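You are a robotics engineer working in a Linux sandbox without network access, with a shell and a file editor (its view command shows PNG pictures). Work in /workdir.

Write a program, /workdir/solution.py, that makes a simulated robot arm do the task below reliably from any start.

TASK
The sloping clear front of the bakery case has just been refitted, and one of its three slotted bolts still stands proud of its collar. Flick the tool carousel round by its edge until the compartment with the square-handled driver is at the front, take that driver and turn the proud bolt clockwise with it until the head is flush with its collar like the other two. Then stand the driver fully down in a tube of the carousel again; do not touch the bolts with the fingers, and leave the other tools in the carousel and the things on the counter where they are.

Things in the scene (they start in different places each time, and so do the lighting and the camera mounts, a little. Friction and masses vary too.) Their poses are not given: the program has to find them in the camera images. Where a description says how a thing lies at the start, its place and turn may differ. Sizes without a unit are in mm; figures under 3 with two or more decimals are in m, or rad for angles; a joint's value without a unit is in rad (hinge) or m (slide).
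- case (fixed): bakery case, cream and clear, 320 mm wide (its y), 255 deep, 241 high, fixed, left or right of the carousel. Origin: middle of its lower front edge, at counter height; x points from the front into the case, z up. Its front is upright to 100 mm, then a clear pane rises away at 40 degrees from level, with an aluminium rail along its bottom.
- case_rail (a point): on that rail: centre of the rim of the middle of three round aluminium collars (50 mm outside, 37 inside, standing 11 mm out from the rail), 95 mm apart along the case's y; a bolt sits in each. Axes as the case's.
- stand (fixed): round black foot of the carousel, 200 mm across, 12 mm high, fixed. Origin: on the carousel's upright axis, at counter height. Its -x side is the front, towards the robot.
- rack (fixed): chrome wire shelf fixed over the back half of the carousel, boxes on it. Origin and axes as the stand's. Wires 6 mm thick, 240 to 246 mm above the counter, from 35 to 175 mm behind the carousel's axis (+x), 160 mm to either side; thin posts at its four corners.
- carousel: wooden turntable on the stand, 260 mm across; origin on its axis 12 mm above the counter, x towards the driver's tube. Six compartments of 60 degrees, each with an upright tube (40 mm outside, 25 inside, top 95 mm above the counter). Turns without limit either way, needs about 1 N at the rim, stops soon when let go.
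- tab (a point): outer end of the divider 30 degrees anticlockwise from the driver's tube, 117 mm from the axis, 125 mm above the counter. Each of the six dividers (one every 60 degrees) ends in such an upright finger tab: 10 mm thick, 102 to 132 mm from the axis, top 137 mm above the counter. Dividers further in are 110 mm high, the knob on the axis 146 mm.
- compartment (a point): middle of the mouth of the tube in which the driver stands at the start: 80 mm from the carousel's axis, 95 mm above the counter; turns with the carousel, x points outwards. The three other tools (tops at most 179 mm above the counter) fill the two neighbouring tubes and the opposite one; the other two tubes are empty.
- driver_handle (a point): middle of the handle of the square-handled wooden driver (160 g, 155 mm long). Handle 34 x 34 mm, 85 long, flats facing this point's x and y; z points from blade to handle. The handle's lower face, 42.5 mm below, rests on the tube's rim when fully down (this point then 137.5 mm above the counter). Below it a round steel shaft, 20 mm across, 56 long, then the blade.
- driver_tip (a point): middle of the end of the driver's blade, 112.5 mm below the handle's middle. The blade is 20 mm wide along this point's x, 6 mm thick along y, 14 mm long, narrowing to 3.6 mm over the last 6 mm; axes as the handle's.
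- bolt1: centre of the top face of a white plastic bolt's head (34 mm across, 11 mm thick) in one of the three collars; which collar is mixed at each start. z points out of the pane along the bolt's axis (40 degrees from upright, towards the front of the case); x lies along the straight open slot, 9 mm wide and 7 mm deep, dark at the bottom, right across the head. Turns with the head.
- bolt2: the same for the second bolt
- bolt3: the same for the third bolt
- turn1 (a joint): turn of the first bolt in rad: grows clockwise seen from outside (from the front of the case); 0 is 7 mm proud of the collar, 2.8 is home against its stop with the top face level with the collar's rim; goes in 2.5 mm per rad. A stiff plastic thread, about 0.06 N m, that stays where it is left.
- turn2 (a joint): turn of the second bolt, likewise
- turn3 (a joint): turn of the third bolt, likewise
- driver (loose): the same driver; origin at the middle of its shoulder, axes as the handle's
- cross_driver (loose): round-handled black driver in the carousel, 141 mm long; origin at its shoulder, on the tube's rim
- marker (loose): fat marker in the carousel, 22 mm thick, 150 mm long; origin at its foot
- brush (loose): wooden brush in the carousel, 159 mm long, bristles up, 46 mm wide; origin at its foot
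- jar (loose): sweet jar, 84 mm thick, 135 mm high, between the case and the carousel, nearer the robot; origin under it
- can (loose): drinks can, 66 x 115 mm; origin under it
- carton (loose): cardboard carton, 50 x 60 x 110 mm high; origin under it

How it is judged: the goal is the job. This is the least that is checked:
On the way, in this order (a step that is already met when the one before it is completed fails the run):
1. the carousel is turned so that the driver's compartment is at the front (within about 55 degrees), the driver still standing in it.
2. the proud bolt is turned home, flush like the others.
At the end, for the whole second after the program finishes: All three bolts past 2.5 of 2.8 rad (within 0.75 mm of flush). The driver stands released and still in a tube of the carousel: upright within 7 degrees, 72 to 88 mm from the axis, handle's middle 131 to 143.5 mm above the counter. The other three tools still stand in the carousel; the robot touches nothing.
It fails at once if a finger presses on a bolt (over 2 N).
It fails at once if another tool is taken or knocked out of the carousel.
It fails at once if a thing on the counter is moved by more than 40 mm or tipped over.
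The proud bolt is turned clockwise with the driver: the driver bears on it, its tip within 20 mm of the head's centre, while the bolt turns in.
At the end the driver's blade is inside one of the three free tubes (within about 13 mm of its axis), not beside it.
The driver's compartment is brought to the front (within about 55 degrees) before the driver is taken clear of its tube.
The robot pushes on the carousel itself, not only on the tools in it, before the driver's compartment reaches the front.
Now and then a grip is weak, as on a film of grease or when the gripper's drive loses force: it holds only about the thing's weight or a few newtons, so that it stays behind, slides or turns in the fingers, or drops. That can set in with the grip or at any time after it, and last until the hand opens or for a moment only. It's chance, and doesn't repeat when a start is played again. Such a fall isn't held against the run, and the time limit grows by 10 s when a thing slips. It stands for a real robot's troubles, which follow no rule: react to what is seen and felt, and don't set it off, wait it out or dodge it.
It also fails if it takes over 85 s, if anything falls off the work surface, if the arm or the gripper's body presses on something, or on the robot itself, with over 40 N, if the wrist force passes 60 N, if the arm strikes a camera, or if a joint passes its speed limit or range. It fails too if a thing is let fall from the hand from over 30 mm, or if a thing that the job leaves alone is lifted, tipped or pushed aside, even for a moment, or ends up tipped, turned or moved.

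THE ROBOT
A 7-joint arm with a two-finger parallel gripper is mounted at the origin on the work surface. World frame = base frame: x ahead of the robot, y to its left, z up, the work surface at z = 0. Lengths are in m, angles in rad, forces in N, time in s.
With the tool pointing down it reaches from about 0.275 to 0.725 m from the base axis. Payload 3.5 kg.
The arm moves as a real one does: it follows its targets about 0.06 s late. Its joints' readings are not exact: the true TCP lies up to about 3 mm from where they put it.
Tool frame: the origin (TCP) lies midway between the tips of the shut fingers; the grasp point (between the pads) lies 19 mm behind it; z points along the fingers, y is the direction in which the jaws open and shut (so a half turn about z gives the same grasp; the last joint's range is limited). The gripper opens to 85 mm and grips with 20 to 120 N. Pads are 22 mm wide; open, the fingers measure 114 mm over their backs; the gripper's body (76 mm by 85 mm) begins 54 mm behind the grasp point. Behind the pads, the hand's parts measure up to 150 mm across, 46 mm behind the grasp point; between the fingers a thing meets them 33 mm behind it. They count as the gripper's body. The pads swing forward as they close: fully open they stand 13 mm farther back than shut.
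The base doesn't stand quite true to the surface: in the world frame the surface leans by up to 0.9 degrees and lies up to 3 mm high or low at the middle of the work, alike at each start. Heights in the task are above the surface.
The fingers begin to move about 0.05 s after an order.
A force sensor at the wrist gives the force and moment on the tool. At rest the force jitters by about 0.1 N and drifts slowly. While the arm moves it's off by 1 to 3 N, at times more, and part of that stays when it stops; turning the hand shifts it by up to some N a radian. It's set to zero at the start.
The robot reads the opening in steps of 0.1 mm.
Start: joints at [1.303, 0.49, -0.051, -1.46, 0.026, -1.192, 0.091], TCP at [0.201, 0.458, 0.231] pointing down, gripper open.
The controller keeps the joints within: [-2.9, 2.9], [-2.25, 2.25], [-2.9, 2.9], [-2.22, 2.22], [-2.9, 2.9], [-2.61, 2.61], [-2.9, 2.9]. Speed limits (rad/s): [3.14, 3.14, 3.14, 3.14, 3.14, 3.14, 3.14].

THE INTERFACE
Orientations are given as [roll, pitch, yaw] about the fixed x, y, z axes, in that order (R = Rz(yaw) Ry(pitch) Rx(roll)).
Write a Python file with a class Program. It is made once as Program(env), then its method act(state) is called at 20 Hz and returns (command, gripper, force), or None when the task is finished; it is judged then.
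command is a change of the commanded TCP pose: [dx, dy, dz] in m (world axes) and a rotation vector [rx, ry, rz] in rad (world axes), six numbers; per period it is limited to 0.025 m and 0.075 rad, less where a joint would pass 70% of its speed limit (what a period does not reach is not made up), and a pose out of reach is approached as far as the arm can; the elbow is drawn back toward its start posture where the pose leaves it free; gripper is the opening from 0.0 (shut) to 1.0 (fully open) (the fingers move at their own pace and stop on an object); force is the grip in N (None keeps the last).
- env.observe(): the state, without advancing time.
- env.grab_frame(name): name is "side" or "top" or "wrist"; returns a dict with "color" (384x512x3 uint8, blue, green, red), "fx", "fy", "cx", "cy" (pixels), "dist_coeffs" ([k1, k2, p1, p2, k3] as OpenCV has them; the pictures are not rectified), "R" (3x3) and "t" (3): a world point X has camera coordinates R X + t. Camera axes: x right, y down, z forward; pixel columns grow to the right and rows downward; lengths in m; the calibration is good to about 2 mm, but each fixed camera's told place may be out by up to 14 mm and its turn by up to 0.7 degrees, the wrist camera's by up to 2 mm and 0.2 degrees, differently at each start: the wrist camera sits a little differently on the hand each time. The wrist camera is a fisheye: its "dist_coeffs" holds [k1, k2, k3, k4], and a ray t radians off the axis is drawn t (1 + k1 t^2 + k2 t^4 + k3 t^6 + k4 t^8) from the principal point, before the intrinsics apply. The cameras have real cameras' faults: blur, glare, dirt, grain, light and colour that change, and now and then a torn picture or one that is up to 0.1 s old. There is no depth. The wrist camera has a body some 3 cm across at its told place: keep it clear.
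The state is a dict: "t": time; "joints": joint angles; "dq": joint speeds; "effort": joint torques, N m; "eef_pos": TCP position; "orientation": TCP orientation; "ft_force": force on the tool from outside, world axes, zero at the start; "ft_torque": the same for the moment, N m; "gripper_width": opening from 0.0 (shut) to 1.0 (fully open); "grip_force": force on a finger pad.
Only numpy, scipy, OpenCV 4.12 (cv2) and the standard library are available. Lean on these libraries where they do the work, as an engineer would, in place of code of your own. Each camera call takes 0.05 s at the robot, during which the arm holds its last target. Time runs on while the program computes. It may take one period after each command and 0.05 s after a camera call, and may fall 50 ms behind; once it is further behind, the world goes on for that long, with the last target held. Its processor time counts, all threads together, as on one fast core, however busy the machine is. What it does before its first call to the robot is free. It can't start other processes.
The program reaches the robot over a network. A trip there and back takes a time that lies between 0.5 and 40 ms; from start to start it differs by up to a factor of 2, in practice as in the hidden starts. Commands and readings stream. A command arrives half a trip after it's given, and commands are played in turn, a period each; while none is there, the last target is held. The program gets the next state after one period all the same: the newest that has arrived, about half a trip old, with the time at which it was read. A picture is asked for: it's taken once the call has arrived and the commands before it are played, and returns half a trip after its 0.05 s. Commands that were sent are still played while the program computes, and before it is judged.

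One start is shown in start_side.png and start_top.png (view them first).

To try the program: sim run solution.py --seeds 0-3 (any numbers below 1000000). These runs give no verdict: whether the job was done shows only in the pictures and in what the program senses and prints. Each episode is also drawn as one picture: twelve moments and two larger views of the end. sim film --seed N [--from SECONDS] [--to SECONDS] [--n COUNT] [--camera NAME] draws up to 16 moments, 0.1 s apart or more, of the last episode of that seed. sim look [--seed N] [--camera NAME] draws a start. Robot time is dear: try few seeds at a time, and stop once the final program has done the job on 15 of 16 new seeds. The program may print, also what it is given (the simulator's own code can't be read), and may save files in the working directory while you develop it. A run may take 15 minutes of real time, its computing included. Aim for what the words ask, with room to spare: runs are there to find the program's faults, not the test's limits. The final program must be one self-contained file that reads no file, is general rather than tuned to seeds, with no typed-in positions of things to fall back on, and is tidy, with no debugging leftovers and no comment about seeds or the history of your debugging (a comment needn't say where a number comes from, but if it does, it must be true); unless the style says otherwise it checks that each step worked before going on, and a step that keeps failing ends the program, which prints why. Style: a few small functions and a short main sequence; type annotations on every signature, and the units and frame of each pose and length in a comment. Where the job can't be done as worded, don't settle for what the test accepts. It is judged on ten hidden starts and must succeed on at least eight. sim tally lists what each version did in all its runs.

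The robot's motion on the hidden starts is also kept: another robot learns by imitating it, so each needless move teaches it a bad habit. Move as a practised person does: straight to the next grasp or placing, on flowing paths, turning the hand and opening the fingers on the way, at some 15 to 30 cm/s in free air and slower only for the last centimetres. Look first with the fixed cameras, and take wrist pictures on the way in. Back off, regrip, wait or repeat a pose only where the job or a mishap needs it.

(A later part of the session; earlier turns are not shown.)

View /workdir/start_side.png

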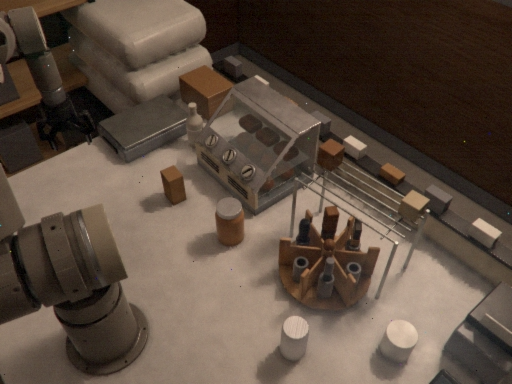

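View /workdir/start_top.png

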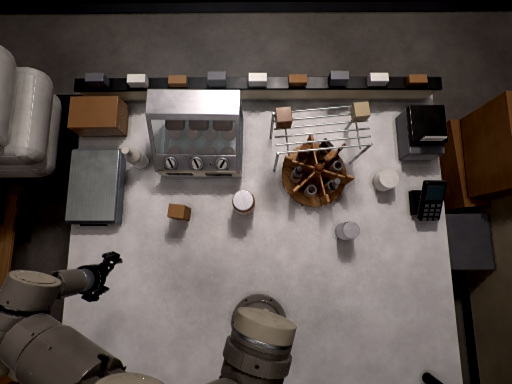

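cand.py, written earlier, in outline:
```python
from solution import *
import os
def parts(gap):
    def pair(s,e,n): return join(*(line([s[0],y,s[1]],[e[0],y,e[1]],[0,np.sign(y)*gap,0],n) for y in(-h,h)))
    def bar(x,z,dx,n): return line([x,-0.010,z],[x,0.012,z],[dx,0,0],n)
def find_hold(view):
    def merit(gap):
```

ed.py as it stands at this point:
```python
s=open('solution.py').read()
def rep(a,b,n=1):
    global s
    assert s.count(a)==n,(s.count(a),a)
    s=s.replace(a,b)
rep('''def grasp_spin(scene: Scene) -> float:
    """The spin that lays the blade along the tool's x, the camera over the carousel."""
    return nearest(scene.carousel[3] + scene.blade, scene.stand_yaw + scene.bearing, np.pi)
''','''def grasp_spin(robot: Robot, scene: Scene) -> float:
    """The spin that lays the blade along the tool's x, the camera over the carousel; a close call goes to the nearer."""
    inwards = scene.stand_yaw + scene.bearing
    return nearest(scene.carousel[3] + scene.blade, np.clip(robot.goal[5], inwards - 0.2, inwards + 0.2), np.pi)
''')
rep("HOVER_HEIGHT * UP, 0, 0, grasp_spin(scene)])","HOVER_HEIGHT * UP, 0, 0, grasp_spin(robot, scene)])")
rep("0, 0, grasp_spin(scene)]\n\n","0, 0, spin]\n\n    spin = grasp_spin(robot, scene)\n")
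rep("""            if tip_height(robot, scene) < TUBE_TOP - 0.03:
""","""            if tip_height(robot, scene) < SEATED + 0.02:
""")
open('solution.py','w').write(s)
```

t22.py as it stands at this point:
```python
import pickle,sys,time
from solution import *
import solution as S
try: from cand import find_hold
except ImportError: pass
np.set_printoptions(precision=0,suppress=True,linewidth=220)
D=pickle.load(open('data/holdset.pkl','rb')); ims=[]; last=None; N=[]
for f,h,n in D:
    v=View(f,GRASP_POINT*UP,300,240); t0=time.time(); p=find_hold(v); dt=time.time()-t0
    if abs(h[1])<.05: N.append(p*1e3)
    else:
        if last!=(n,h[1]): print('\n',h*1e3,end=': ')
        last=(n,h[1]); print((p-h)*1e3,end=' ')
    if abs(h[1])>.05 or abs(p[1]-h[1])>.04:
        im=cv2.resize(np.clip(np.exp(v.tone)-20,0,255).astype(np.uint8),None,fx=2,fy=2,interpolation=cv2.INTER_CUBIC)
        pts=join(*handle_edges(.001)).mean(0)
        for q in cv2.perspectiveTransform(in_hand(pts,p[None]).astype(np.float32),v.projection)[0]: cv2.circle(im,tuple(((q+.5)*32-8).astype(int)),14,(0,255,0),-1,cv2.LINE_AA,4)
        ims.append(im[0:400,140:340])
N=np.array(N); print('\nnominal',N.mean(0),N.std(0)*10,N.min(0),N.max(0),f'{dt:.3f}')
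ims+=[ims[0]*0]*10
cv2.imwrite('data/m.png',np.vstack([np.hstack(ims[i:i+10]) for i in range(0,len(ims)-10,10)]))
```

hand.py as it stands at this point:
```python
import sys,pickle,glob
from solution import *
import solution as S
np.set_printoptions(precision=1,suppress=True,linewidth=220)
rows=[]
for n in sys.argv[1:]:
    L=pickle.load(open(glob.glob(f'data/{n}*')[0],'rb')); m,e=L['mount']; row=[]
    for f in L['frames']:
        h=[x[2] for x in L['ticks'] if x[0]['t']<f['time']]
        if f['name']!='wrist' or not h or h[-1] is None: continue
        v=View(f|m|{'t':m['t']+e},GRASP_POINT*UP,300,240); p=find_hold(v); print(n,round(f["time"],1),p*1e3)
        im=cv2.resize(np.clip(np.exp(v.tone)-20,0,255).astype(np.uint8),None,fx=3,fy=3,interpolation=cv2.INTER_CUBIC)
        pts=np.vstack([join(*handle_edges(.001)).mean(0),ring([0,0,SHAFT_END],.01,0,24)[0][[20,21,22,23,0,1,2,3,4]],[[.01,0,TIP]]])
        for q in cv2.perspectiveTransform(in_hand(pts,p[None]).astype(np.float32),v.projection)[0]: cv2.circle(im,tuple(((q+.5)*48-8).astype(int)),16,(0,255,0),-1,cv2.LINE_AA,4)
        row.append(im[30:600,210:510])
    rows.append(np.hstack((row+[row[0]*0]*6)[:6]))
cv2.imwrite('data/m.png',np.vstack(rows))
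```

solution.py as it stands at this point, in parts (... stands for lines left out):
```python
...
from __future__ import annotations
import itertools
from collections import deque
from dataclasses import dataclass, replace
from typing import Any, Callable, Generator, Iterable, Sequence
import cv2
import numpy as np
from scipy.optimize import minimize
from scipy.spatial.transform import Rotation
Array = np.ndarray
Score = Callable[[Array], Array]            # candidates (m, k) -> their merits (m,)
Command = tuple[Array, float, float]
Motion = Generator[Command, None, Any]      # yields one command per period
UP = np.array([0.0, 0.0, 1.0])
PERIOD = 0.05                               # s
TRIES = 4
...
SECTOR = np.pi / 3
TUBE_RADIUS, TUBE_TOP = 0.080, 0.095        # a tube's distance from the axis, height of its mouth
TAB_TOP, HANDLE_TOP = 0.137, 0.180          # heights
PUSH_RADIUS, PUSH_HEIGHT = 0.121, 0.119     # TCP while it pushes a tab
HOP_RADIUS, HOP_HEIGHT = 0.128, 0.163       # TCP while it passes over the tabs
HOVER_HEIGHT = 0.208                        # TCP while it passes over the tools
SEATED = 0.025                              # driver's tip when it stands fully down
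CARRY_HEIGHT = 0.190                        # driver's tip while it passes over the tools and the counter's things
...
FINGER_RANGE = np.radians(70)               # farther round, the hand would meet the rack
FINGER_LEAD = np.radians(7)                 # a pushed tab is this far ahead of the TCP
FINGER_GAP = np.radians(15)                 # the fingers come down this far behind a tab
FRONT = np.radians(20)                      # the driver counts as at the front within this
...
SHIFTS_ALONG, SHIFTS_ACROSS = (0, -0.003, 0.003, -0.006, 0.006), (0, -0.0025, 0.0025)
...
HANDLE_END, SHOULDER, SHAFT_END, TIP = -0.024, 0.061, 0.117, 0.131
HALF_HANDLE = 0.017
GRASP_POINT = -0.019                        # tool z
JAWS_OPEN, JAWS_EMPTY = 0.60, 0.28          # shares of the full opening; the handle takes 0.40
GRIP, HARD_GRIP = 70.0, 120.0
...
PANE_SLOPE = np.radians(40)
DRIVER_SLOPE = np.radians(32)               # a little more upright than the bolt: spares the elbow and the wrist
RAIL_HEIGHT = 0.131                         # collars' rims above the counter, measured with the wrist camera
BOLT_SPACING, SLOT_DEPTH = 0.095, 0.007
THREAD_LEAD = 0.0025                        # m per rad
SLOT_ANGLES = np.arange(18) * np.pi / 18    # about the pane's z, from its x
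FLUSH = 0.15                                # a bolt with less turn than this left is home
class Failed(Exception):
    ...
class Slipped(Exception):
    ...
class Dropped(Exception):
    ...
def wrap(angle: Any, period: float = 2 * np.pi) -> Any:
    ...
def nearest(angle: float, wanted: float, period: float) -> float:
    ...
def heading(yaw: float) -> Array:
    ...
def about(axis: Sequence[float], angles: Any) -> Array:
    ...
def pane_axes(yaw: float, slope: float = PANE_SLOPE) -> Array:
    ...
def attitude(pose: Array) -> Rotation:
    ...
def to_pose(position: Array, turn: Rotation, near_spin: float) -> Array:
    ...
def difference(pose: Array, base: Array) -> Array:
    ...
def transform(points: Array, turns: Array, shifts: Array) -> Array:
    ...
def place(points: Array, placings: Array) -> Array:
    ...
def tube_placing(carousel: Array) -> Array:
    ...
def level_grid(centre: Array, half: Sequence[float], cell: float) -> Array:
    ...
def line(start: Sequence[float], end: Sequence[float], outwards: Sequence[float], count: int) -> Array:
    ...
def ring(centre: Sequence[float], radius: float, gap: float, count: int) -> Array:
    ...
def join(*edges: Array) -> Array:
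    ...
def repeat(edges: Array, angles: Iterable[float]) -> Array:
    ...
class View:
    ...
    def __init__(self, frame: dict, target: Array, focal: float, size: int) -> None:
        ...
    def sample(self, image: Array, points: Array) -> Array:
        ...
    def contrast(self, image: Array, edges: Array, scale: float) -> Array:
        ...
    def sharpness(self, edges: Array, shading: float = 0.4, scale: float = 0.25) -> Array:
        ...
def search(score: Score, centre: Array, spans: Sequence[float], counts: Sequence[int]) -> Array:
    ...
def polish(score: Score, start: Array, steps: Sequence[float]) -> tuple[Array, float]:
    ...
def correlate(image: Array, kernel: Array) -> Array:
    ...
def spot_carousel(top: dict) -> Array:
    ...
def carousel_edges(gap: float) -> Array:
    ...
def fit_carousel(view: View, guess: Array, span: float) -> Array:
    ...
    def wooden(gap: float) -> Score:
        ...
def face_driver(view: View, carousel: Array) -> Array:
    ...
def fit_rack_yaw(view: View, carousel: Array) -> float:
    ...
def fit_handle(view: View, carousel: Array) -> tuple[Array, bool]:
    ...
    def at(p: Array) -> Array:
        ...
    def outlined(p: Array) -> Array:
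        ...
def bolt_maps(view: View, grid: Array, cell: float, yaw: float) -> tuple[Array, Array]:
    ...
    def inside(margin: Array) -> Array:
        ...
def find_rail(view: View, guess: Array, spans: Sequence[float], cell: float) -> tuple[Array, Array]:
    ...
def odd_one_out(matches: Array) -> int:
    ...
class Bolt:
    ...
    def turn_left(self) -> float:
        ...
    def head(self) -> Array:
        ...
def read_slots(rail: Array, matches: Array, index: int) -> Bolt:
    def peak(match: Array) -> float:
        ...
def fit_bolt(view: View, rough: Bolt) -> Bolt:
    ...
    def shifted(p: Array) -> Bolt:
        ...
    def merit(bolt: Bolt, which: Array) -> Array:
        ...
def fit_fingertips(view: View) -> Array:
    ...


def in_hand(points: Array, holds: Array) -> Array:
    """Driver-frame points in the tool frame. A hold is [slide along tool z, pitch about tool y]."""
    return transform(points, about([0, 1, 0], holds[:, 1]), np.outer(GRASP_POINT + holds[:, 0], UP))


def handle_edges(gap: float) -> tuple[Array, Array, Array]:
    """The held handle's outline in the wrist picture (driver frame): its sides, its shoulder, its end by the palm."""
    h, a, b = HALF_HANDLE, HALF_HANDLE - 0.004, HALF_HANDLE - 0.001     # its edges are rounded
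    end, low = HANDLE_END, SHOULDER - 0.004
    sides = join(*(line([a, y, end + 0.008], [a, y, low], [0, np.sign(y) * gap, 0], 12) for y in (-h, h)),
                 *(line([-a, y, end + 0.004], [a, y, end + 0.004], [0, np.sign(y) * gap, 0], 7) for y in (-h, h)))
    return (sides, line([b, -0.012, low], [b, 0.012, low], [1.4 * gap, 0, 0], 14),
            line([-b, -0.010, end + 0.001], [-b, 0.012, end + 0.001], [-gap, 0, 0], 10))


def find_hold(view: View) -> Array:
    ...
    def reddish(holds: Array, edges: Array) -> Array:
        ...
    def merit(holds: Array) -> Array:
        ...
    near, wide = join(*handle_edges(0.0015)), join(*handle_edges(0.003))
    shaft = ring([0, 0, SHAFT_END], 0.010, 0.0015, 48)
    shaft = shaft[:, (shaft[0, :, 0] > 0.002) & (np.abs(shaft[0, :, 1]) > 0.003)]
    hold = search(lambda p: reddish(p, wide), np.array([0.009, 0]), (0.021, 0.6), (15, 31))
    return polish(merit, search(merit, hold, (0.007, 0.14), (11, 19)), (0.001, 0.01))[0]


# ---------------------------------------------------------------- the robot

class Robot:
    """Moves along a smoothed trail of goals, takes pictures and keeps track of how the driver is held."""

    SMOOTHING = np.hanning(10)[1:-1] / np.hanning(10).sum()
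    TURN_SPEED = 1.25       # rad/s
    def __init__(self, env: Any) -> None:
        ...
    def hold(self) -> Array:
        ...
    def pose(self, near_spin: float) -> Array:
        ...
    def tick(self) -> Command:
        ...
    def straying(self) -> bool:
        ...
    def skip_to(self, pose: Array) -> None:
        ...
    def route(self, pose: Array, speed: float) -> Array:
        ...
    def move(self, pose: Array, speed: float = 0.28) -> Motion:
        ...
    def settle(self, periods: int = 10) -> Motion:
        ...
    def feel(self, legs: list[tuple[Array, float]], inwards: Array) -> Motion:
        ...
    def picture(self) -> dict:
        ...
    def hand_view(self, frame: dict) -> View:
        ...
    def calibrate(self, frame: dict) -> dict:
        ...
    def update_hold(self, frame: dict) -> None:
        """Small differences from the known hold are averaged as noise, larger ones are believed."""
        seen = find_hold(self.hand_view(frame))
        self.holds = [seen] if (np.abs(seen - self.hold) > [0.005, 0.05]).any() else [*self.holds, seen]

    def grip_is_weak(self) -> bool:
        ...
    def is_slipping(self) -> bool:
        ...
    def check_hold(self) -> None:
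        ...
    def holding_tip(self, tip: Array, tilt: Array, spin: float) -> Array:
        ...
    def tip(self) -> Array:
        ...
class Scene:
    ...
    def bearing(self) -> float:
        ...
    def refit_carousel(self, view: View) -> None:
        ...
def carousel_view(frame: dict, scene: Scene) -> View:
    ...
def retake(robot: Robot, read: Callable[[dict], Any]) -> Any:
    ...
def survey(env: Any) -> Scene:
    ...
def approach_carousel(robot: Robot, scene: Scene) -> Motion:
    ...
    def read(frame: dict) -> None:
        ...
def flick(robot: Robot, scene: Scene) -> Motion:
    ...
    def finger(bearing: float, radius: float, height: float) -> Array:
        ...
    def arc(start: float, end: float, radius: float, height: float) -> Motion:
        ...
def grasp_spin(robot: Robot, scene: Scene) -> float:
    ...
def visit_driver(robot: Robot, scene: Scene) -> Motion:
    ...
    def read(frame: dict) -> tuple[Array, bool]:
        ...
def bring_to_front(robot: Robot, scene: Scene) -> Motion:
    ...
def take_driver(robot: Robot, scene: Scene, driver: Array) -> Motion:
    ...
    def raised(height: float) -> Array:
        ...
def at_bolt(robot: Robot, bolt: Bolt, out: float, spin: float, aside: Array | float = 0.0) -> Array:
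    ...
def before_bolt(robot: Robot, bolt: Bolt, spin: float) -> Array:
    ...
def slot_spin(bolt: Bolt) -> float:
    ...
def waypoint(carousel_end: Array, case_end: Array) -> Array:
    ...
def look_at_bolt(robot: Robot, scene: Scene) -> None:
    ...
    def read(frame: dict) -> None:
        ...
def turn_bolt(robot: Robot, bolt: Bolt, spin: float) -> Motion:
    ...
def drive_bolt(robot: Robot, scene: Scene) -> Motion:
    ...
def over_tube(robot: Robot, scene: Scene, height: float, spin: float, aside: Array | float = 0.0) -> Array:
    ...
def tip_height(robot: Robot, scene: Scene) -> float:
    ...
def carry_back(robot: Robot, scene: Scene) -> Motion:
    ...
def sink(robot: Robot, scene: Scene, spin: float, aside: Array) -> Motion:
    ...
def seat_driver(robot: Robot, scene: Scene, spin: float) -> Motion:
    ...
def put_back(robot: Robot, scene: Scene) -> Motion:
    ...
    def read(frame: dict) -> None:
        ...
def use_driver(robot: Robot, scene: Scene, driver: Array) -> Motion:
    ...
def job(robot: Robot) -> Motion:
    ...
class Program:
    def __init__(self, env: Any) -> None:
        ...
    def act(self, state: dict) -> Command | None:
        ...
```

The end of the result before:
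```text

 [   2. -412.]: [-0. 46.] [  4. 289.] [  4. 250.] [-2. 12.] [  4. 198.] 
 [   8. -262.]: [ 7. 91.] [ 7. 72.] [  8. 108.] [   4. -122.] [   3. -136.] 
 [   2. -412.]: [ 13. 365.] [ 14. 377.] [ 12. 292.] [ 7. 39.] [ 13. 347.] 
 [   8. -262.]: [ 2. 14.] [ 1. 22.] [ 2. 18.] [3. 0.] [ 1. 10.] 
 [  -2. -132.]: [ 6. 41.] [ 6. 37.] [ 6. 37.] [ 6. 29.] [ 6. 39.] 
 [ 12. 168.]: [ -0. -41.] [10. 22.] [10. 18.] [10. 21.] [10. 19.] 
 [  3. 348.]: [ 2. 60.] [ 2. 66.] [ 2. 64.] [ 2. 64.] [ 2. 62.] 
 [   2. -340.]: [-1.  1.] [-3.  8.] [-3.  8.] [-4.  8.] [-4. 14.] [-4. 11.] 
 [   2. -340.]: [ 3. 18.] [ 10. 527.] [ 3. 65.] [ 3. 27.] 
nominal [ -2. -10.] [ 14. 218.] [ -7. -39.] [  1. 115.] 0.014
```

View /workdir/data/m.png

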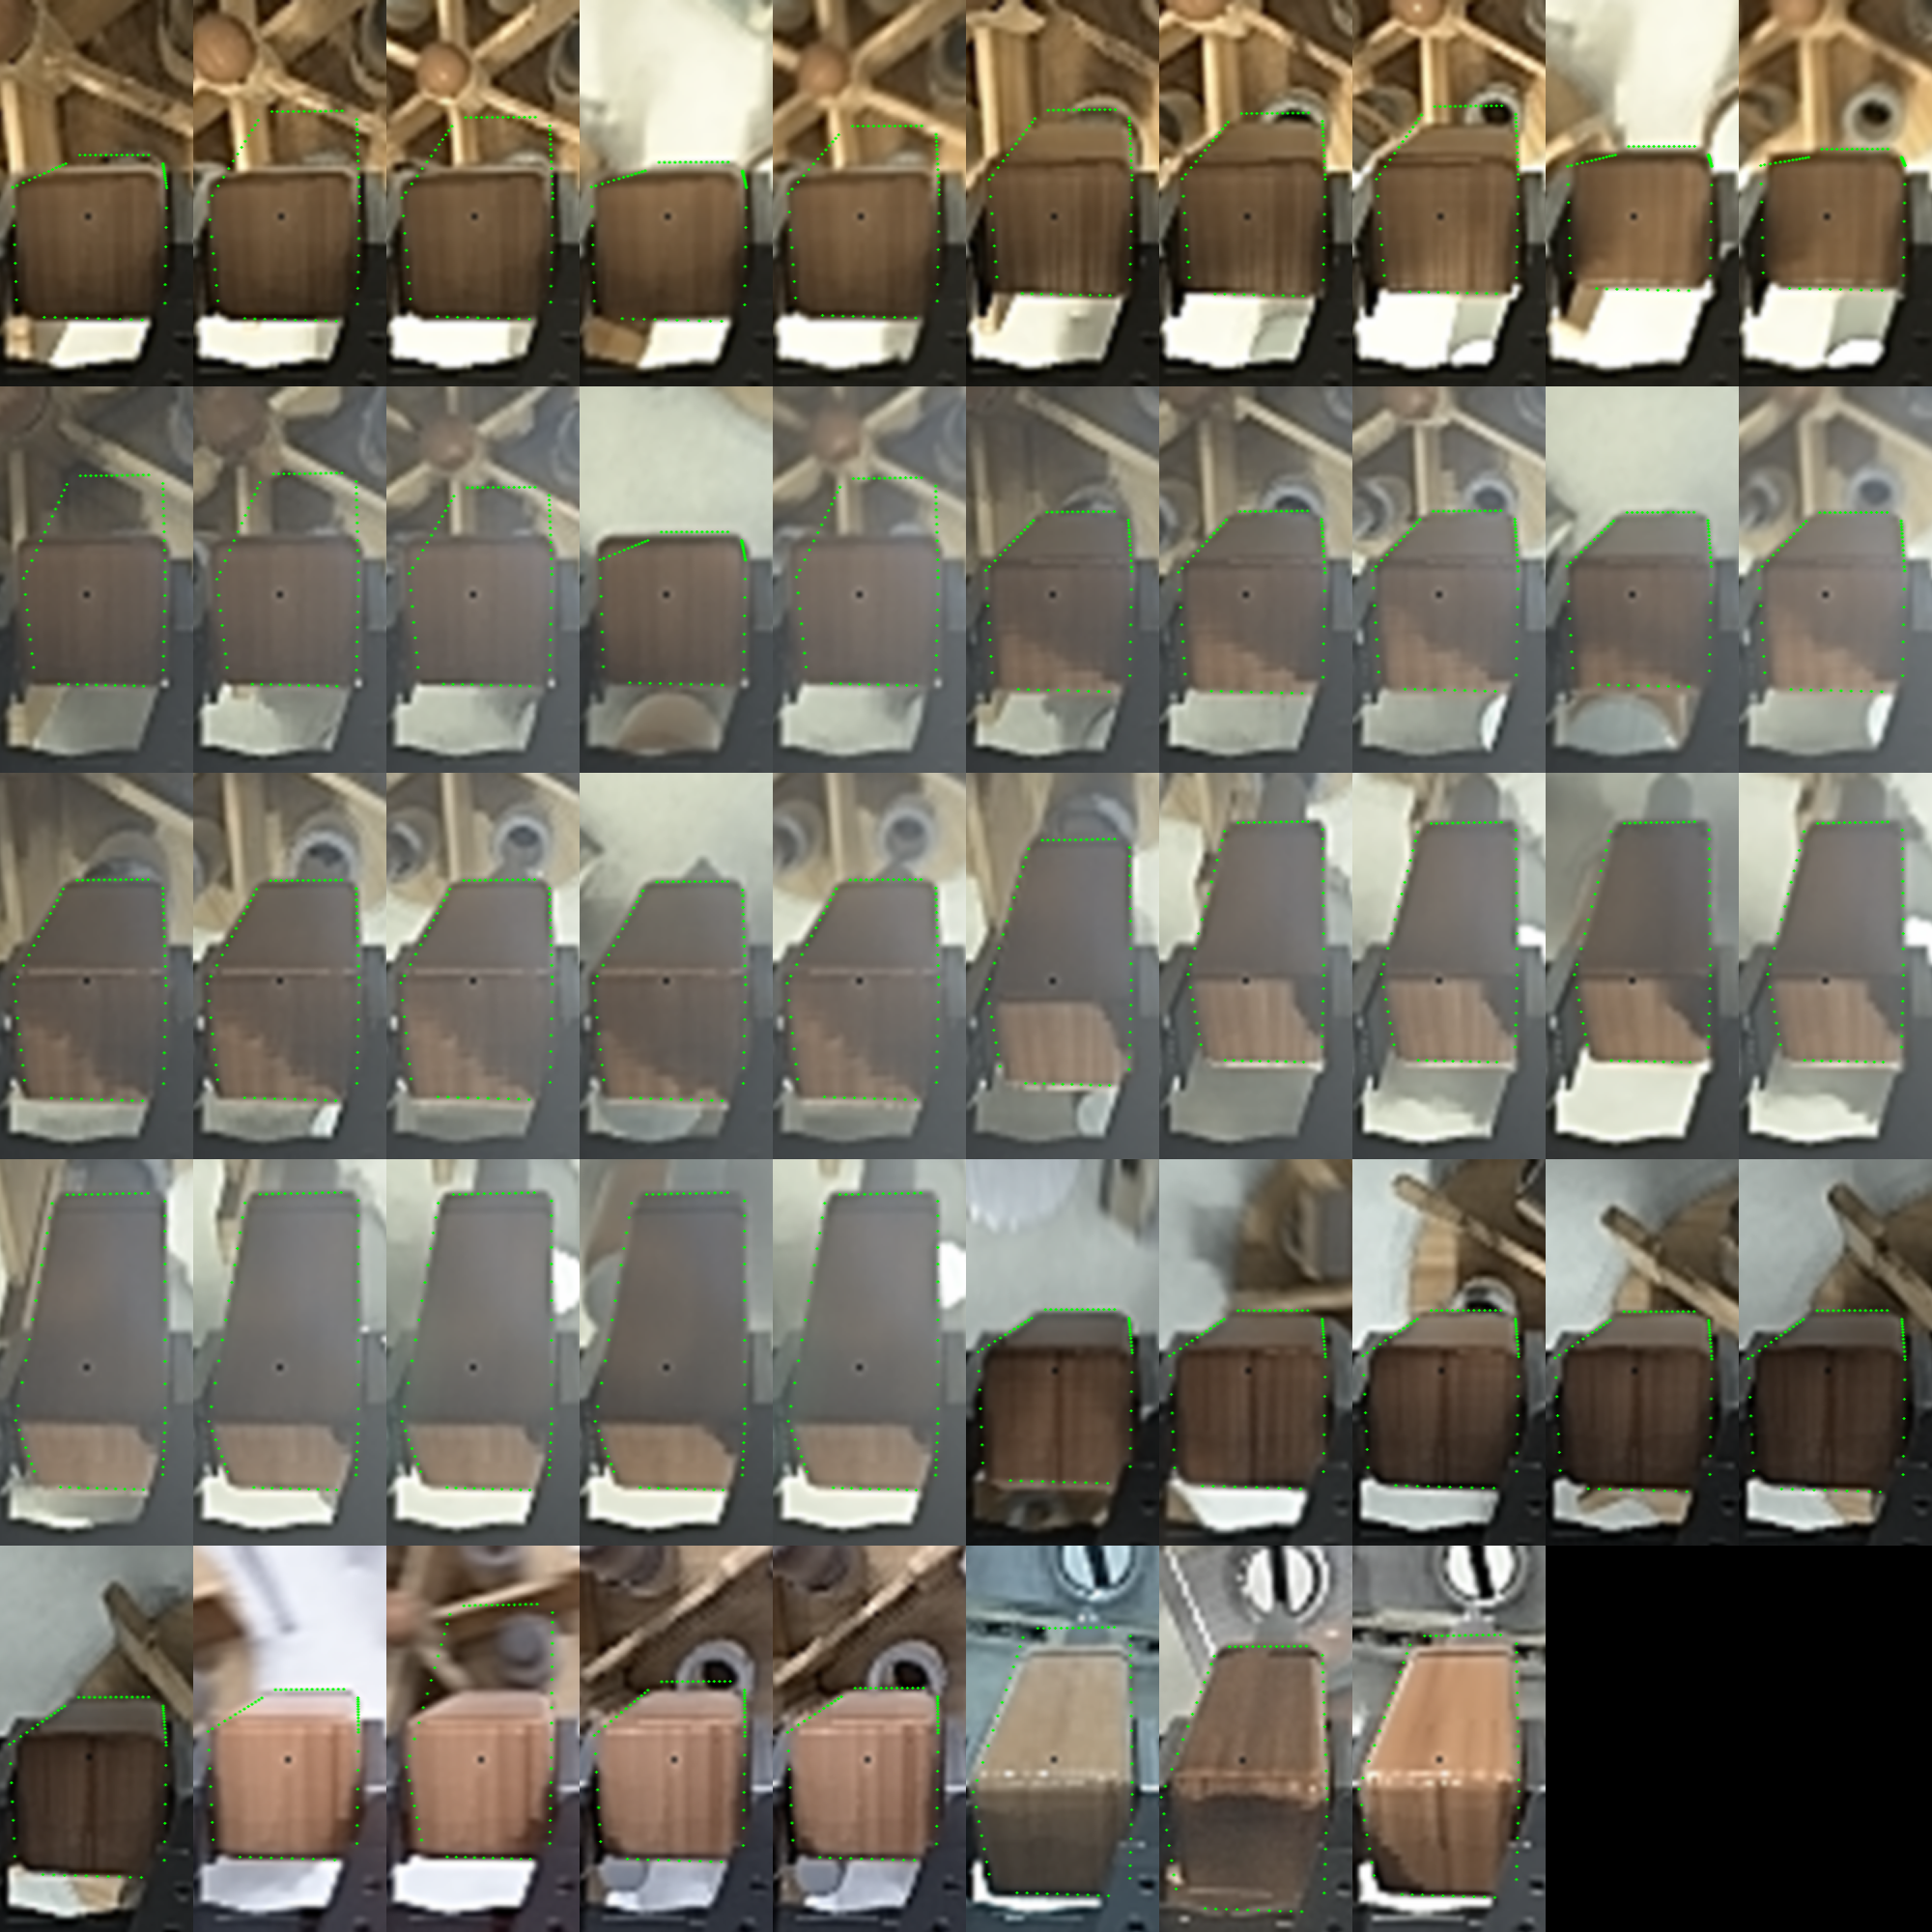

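```bash
cd /workdir && cat > t23.py <<'E'
import pickle,itertools
from solution import *
from cand import parts
np.set_printoptions(precision=2,suppress=True,linewidth=220)
D=pickle.load(open('data/holdset.pkl','rb'))
fix={8:(11,-390),9:(11,-390),25:(12,130)}
for r,v in((range(10,15),(8,-385)),(range(15,20),(10,-248)),(range(20,25),(4,-95)),(range(26,30),(22,188)),(range(30,35),(5,410))):
    for i in r: fix[i]=v
G=np.array(list(itertools.product(np.linspace(-.012,.030,29),np.linspace(-.5,.58,73))))
P=parts(.0012); b=HALF_HANDLE
face=np.array([np.linspace([b,y,HANDLE_END+.012],[b,y,SHOULDER-.016],12) for y in(-.01,-.003,.003,.01)])
F=[];Y=[]
for i,(f,h,n) in enumerate(D):
    v=View(f,GRASP_POINT*UP,300,240); E={k:in_hand(e,G) for k,e in P.items()}; d={}
    for k in E:
        d['s_'+k]=v.sharpness(E[k],.7,.35); d['r_'+k]=v.contrast(v.red,E[k],.2); d['d_'+k]=-v.contrast(v.grey,E[k],.5)
    t=v.sample(v.tone,in_hand(face,G)); t=t.reshape(len(G),-1,3)
    d['var']=np.tanh(np.linalg.norm(t.std(1),axis=-1)/.3); d['redf']=np.tanh((t[...,2]-t[...,1]).mean(1)/.2)
    F.append(d); Y.append(np.array(fix[i])/1e3 if i in fix else h)
pickle.dump((G,F,np.array(Y),[d[2] for d in D]),open('data/feat.pkl','wb'))
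E
python3 t23.py; cat > t24.py <<'E'
import pickle,numpy as np
from scipy.optimize import minimize
from scipy.special import logsumexp
np.set_printoptions(precision=2,suppress=True,linewidth=220)
G,F,Y,N=pickle.load(open('data/feat.pkl','rb'))
w=np.clip((G[:,1]+.47)/.12,0,1); ws=np.clip((G[:,1]+.2)/.15,0,1); one=np.ones(len(G))
def run(terms):
    X=np.array([[ (d[k] if k else one)*g for k,g in terms] for d in F],np.float32)
    good=(np.abs(G[None,:,1]-Y[:,None,1])<.032)&(np.abs(G[None,:,0]-Y[:,None,0])<.0035)
    def fit(m):
        Xm,gm=X[m],good[m]
        def L(a):
            s=np.einsum('nkg,k->ng',Xm,a); sg=np.where(gm,s,-1e9); A,B=logsumexp(s,1),logsumexp(sg,1)
            return (A-B).sum()+.01*a@a, np.einsum('nkg,ng->k',Xm,np.exp(s-A[:,None])-np.exp(sg-B[:,None]))+.02*a
        return minimize(L,np.ones(len(terms)),jac=True,method='L-BFGS-B').x
    a=fit(np.ones(len(F),bool)); print({(k or 'base'):round(x,1) for (k,_),x in zip(terms,a)})
    e=(G[np.einsum('nkg,k->ng',X,a).argmax(1)]-Y)*1e3; print(' bad',[(i,e[i].round().tolist()) for i in np.where((abs(e)>[5,45]).any(1))[0]])
    u=sorted(set(N)); fold=np.array([u.index(n)%4 for n in N]); bad=[]
    for k in range(4):
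        a=fit(fold!=k); e=(G[np.einsum('nkg,k->ng',X,a).argmax(1)]-Y)*1e3; bad+=[(int(i),e[i].round().tolist()) for i in np.where((abs(e)>[5,45]).any(1)&(fold==k))[0]]
    print(' cv',bad)
full=[(p+k,g) for k,g in(('far',one),('cheeks',one),('near',one),('flanks',w),('shoulder',w),('shaft',ws)) for p in('s_','r_','d_')]+[('var',w),('redf',w),(None,w),(None,ws)]
if __name__=='__main__': run(full)
E
python3 t24.py
```

```text
{'s_far': np.float64(3.4), 'r_far': np.float64(0.2), 'd_far': np.float64(5.9), 's_cheeks': np.float64(3.1), 'r_cheeks': np.float64(4.9), 'd_cheeks': np.float64(-9.1), 's_near': np.float64(6.1), 'r_near': np.float64(2.4), 'd_near': np.float64(-1.1), 's_flanks': np.float64(1.9), 'r_flanks': np.float64(0.2), 'd_flanks': np.float64(6.9), 's_shoulder': np.float64(8.9), 'r_shoulder': np.float64(5.2), 'd_shoulder': np.float64(2.7), 's_shaft': np.float64(9.5), 'r_shaft': np.float64(0.6), 'd_shaft': np.float64(1.6), 'var': np.float64(-9.1), 'redf': np.float64(-3.0), 'base': np.float64(-6.0)}
 bad [(np.int64(4), [4.0, 212.0]), (np.int64(5), [-1.0, -148.0]), (np.int64(6), [5.0, 77.0]), (np.int64(7), [1.0, -133.0]), (np.int64(26), [0.0, 47.0]), (np.int64(61), [-3.0, -53.0]), (np.int64(77), [-7.0, 7.0])]
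 cv [(25, [-8.0, -30.0]), (26, [0.0, 47.0]), (99, [2.0, 82.0]), (1, [4.0, 242.0]), (2, [4.0, 257.0]), (4, [4.0, 212.0]), (5, [-1.0, -148.0]), (6, [5.0, 77.0]), (57, [-3.0, -68.0]), (61, [-3.0, -53.0]), (77, [-7.0, 7.0]), (42, [4.0, 65.0]), (43, [5.0, 170.0]), (44, [5.0, 185.0])]
```

```bash
cd /workdir && cat > t25.py <<'E'
from t24 import *
np.set_printoptions(legacy='1.25')
base=[('s_far',one),('d_far',one),('d_cheeks',one),('s_near',one),('d_flanks',w),('s_shoulder',w),('r_shoulder',w),('s_shaft',ws),('var',w),(None,ws)]
run(base); run(base+[('r_cheeks',one),('r_near',one),('d_shoulder',ws)]); run(base+[('r_cheeks',one),('d_shoulder',ws),('s_flanks',w),(None,w)])
E
python3 t25.py
```

```text
{'s_far': 3.4, 'd_far': 6.6, 'd_cheeks': -6.9, 's_near': 7.7, 'd_flanks': 8.3, 's_shoulder': 10.7, 'r_shoulder': 7.9, 's_shaft': 10.9, 'var': -6.6, 'base': -6.2}
 bad [(5, [-1.0, -148.0]), (6, [5.0, 47.0]), (26, [0.0, 47.0]), (61, [-3.0, -53.0])]
 cv [(26, [0.0, 47.0]), (1, [4.0, 287.0]), (2, [4.0, 257.0]), (4, [4.0, 212.0]), (6, [5.0, 47.0]), (7, [5.0, 32.0]), (57, [-3.0, -68.0]), (61, [-3.0, -53.0]), (67, [-1.0, 52.0])]
{'s_far': 2.2, 'd_far': 7.1, 'd_cheeks': -8.4, 's_near': 7.3, 'd_flanks': 7.6, 's_shoulder': 9.2, 'r_shoulder': 4.1, 's_shaft': 9.9, 'var': -5.3, 'base': -7.3, 'r_cheeks': 6.4, 'r_near': 0.7, 'd_shoulder': 8.2}
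 bad [(4, [4.0, 212.0]), (5, [-1.0, -148.0]), (6, [5.0, 47.0]), (77, [-7.0, 7.0])]
 cv [(1, [4.0, 287.0]), (2, [7.0, 647.0]), (4, [4.0, 212.0]), (5, [-1.0, -148.0]), (6, [5.0, 47.0]), (57, [-3.0, -68.0]), (77, [-7.0, 7.0]), (42, [10.0, 545.0]), (43, [5.0, 185.0]), (67, [-1.0, 52.0])]
{'s_far': 2.2, 'd_far': 7.2, 'd_cheeks': -8.1, 's_near': 7.3, 'd_flanks': 7.4, 's_shoulder': 7.4, 'r_shoulder': 5.0, 's_shaft': 9.5, 'var': -6.5, 'base': 2.0, 'r_cheeks': 7.0, 'd_shoulder': 8.6, 's_flanks': 0.9}
 bad [(4, [4.0, 212.0]), (5, [-1.0, -148.0]), (6, [5.0, 47.0]), (77, [-7.0, 7.0])]
 cv [(13, [5.0, -10.0]), (1, [4.0, 287.0]), (2, [4.0, 257.0]), (4, [4.0, 212.0]), (5, [-1.0, -148.0]), (6, [5.0, 47.0]), (57, [-3.0, -68.0]), (77, [-7.0, 7.0]), (67, [-1.0, 52.0])]
```

```bash
cd /workdir && rm cand.py && cat > ed.py <<'E'
s=open('solution.py').read()
def cut(a,b,new):
    global s
    i=s.index(a); j=s.index(b,i); s=s[:i]+new+s[j:]
cut("def handle_edges","# ---------------------------------------------------------------- the robot",'''def hold_score(view: View, gap: float) -> Score:
    """How well holds fit a picture in the tool frame. The camera sees the handle's end and the face beyond it."""
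    def sides(start: Sequence[float], stop: Sequence[float], count: int) -> Array:
        right, left = (line([start[0], y, start[1]], [stop[0], y, stop[1]], [0, np.sign(y) * gap, 0], count)
                       for y in (-HALF_HANDLE, HALF_HANDLE))
        return join(right, left)

    def across(x: float, z: float, outwards: float) -> Array:
        return line([x, -0.010, z], [x, 0.012, z], [outwards, 0, 0], 8)

    def merit(holds: Array) -> Array:
        far, near, cheeks, flanks, shoulder, shaft, face = (in_hand(part, holds) for part in parts)
        blotchy = np.tanh(np.linalg.norm(view.sample(view.tone, face).std(1), axis=-1) / 0.3)
        on_end = (0.35 * view.sharpness(far, 0.7, 0.35) - 0.65 * view.contrast(view.grey, far, 0.5)
                  + 0.75 * view.sharpness(near, 0.7, 0.35) + 0.7 * view.contrast(view.grey, cheeks, 0.5))
        on_face = (view.sharpness(shoulder, 0.7, 0.35) + 0.7 * view.contrast(view.red, shoulder, 0.2)
                   - 0.8 * view.contrast(view.grey, flanks, 0.5) - 0.65 * blotchy)
        on_shaft = view.sharpness(shaft, 0.7, 0.35) - 0.4 * view.contrast(view.grey, shoulder, 0.5) - 0.65
        # As the tip turns away from the camera, first the shaft and then the face go out of sight.
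        return (on_end + np.interp(holds[:, 1], (-0.47, -0.35), (0, 1)) * on_face
                + np.interp(holds[:, 1], (-0.2, -0.05), (0, 1)) * on_shaft)

    a, b, end, low = HALF_HANDLE - 0.004, HALF_HANDLE - 0.001, HANDLE_END, SHOULDER - 0.004   # edges are rounded
    rim = ring([0, 0, SHAFT_END], 0.010, 1.5 * gap, 48)
    parts = (across(-b, end + 0.001, -gap), across(b, end + 0.001, gap), sides((-a, end + 0.004), (a, end + 0.004), 5),
             sides((a, end + 0.020), (a, low), 8), across(b, low, 1.4 * gap),
             rim[:, (rim[0, :, 0] > 0.002) & (np.abs(rim[0, :, 1]) > 0.003)],
             np.array(list(itertools.product([HALF_HANDLE], (-0.009, 0, 0.009), np.linspace(-0.012, 0.045, 8)))))
    return merit


def find_hold(view: View) -> Array:
    """The hold that a picture in the tool frame shows, however far the driver has slipped."""
    rough = search(hold_score(view, 0.0016), np.array([0.009, 0.04]), (0.021, 0.54), (20, 44))
    score = hold_score(view, 0.0012)
    return polish(score, search(score, rough, (0.003, 0.04), (5, 7)), (0.001, 0.01))[0]


''')
open('solution.py','w').write(s)
E
python3 ed.py; sed -i 's/pts=join(\*handle_edges(.001)).mean(0)/pts=np.vstack([np.linspace([x,-.012,z],[x,.012,z],8) for x,z in((.016,.057),(.016,-.023),(-.016,-.023))])/' t22.py; python3 t22.py
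```

View /workdir/data/m.png

```text

 [   2. -412.]: [ -4. -26.] [  4. 293.] [  7. 644.] [-2.  5.] [  5. 262.] 
 [   8. -262.]: [  -1. -148.] [ 5. 37.] [ 5. 29.] [   3. -133.] [   3. -136.] 
 [   2. -412.]: [ 8. 59.] [ 6. 15.] [ 6. 16.] [ 7. 34.] [ 6. 25.] 
 [   8. -262.]: [1. 4.] [ 1. 16.] [ 2. 11.] [ 3. -4.] [ 2. 11.] 
 [  -2. -132.]: [ 6. 42.] [ 6. 35.] [ 6. 30.] [ 6. 27.] [ 6. 30.] 
 [ 12. 168.]: [  0. -37.] [10. 22.] [10. 17.] [10. 17.] [10. 15.] 
 [  3. 348.]: [ 2. 61.] [ 2. 66.] [ 2. 63.] [ 2. 64.] [ 2. 63.] 
 [   2. -340.]: [ -1. -11.] [-3.  7.] [-2. -3.] [-3. -0.] [-3. -5.] [  1. 215.] 
 [   2. -340.]: [ 3. 13.] [ 1. -1.] [ 2. -8.] [ 1. -4.] 
nominal [ -2. -12.] [ 16. 161.] [ -6. -45.] [ 6. 35.] 0.020
```

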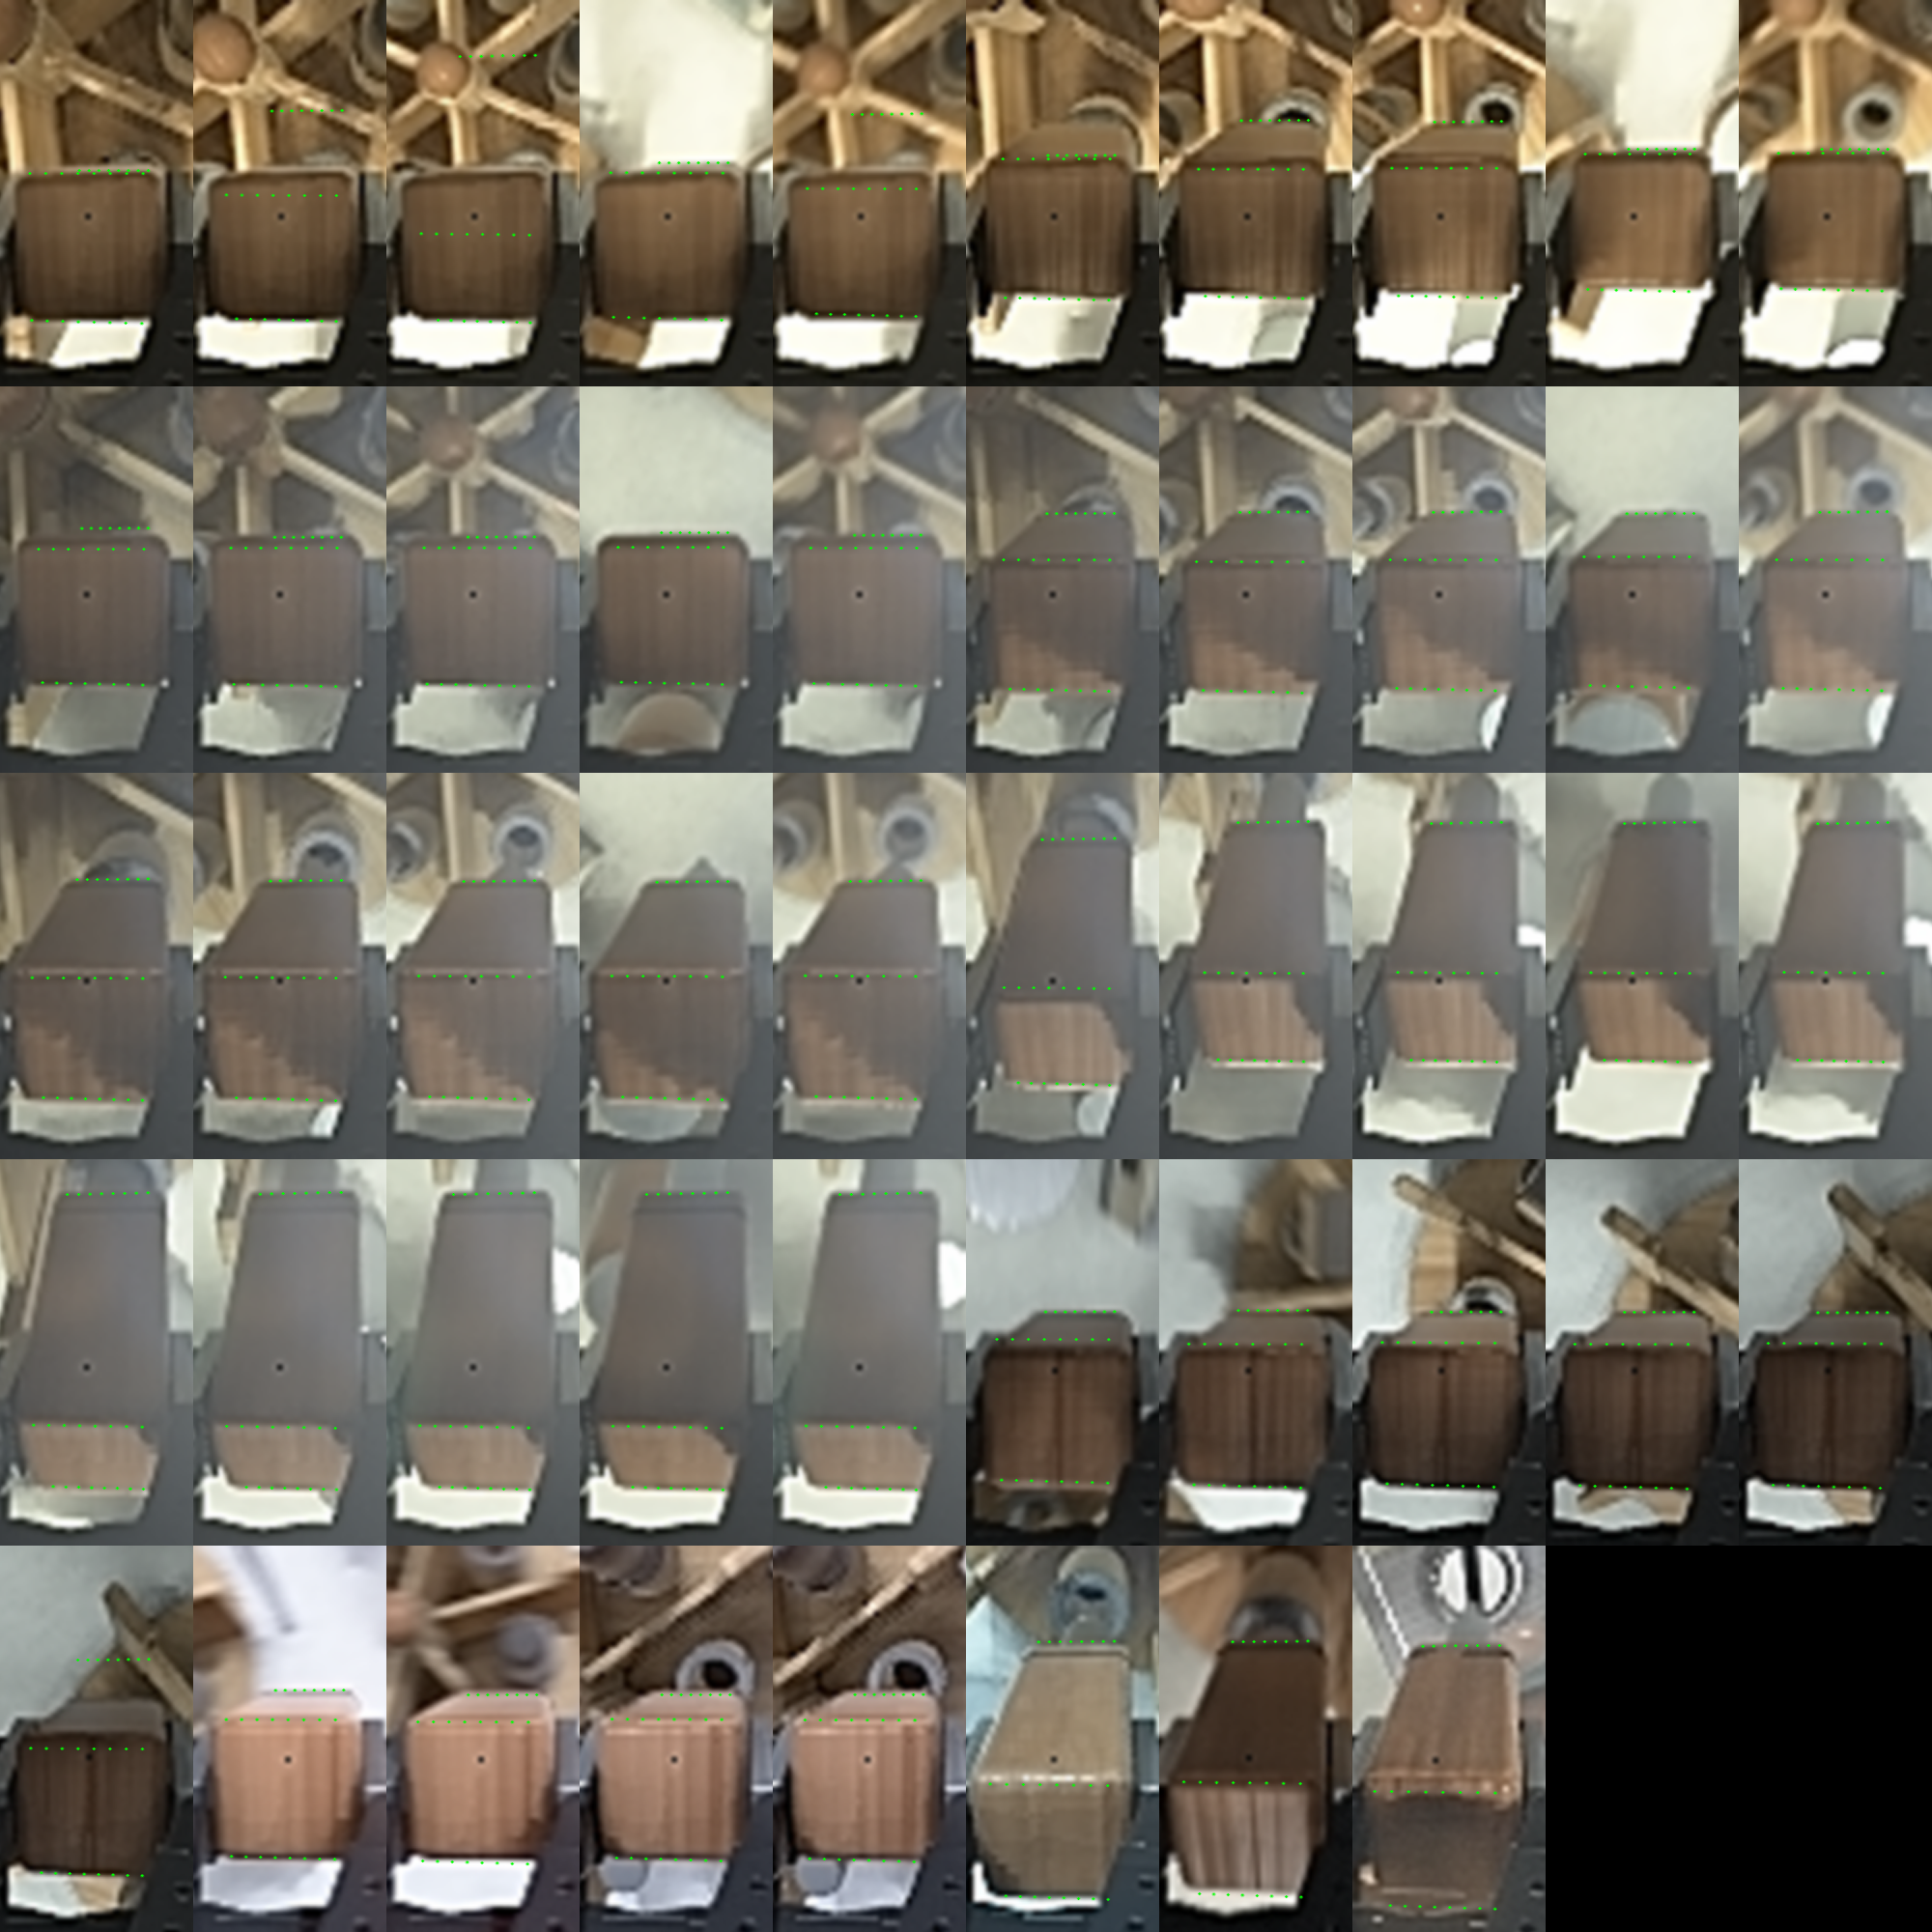

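```bash
cd /workdir && cat > ed.py <<'E'
s=open('solution.py').read()
def rep(a,b,n=1):
    global s
    assert s.count(a)==n,(s.count(a),a)
    s=s.replace(a,b)
rep('''def hold_score(view: View, gap: float) -> Score:
    """How well holds fit a picture in the tool frame. The camera sees the handle's end and the face beyond it."""
''','''def hold_score(view: View, known: Array, gap: float) -> Score:
    """How well holds fit a picture (tool frame) of the handle's end, the face beyond it and the shaft."""
''')
rep('''        # As the tip turns away''','''        unmoved = 0.3 * np.exp(-(((holds - known) / [0.005, 0.08]) ** 2).sum(1))    # settles close calls
        # As the tip turns away''')
rep("return (on_end + np.interp","return (on_end + unmoved + np.interp")
rep("def find_hold(view: View)","def find_hold(view: View, known: Array)")
rep("hold_score(view, 0.0016)","hold_score(view, known, 0.0016)")
rep("hold_score(view, 0.0012)","hold_score(view, known, 0.0012)")
rep("find_hold(self.hand_view(frame))","find_hold(self.hand_view(frame), self.hold)")
open('solution.py','w').write(s)
E
python3 ed.py; sed -i 's/p=find_hold(v); dt/p=find_hold(v,p if lk==(n,h[1]) else np.zeros(2)); lk=(n,h[1]); dt/; s/last=None; N/last=lk=None; N/' t22.py; python3 t22.py; sed -i 's/p=find_hold(v);/p=find_hold(v,h[-1]);/; s/join(\*handle_edges(.001)).mean(0),/*[np.linspace([x,-.012,z],[x,.012,z],8) for x,z in((.016,.057),(.016,-.023),(-.016,-.023))],/' hand.py
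```

```text

 [   2. -412.]: [  5. 372.] [  4. 296.] [  5. 275.] [-2.  5.] [  5. 262.] 
 [   8. -262.]: [  -1. -148.] [ 5. 37.] [ 5. 29.] [   3. -132.] [   3. -136.] 
 [   2. -412.]: [ 8. 59.] [ 6. 35.] [ 6. 16.] [ 7. 27.] [ 6. 24.] 
 [   8. -262.]: [1. 4.] [ 1. 16.] [ 2. 11.] [ 3. -5.] [2. 2.] 
 [  -2. -132.]: [ 6. 42.] [ 6. 36.] [ 6. 30.] [ 6. 27.] [ 6. 31.] 
 [ 12. 168.]: [  0. -37.] [10. 21.] [10. 17.] [10. 17.] [10. 15.] 
 [  3. 348.]: [ 2. 61.] [ 2. 65.] [ 2. 63.] [ 2. 64.] [ 2. 61.] 
 [   2. -340.]: [ -1. -11.] [-2.  7.] [-3. -1.] [-3. -1.] [-3. -4.] [ -3. -14.] 
 [   2. -340.]: [ 3. 13.] [  2. -10.] [ 2. -8.] [ 1. -1.] 
nominal [ -2. -13.] [ 13. 127.] [ -4. -38.] [ 1. 19.] 0.020
```

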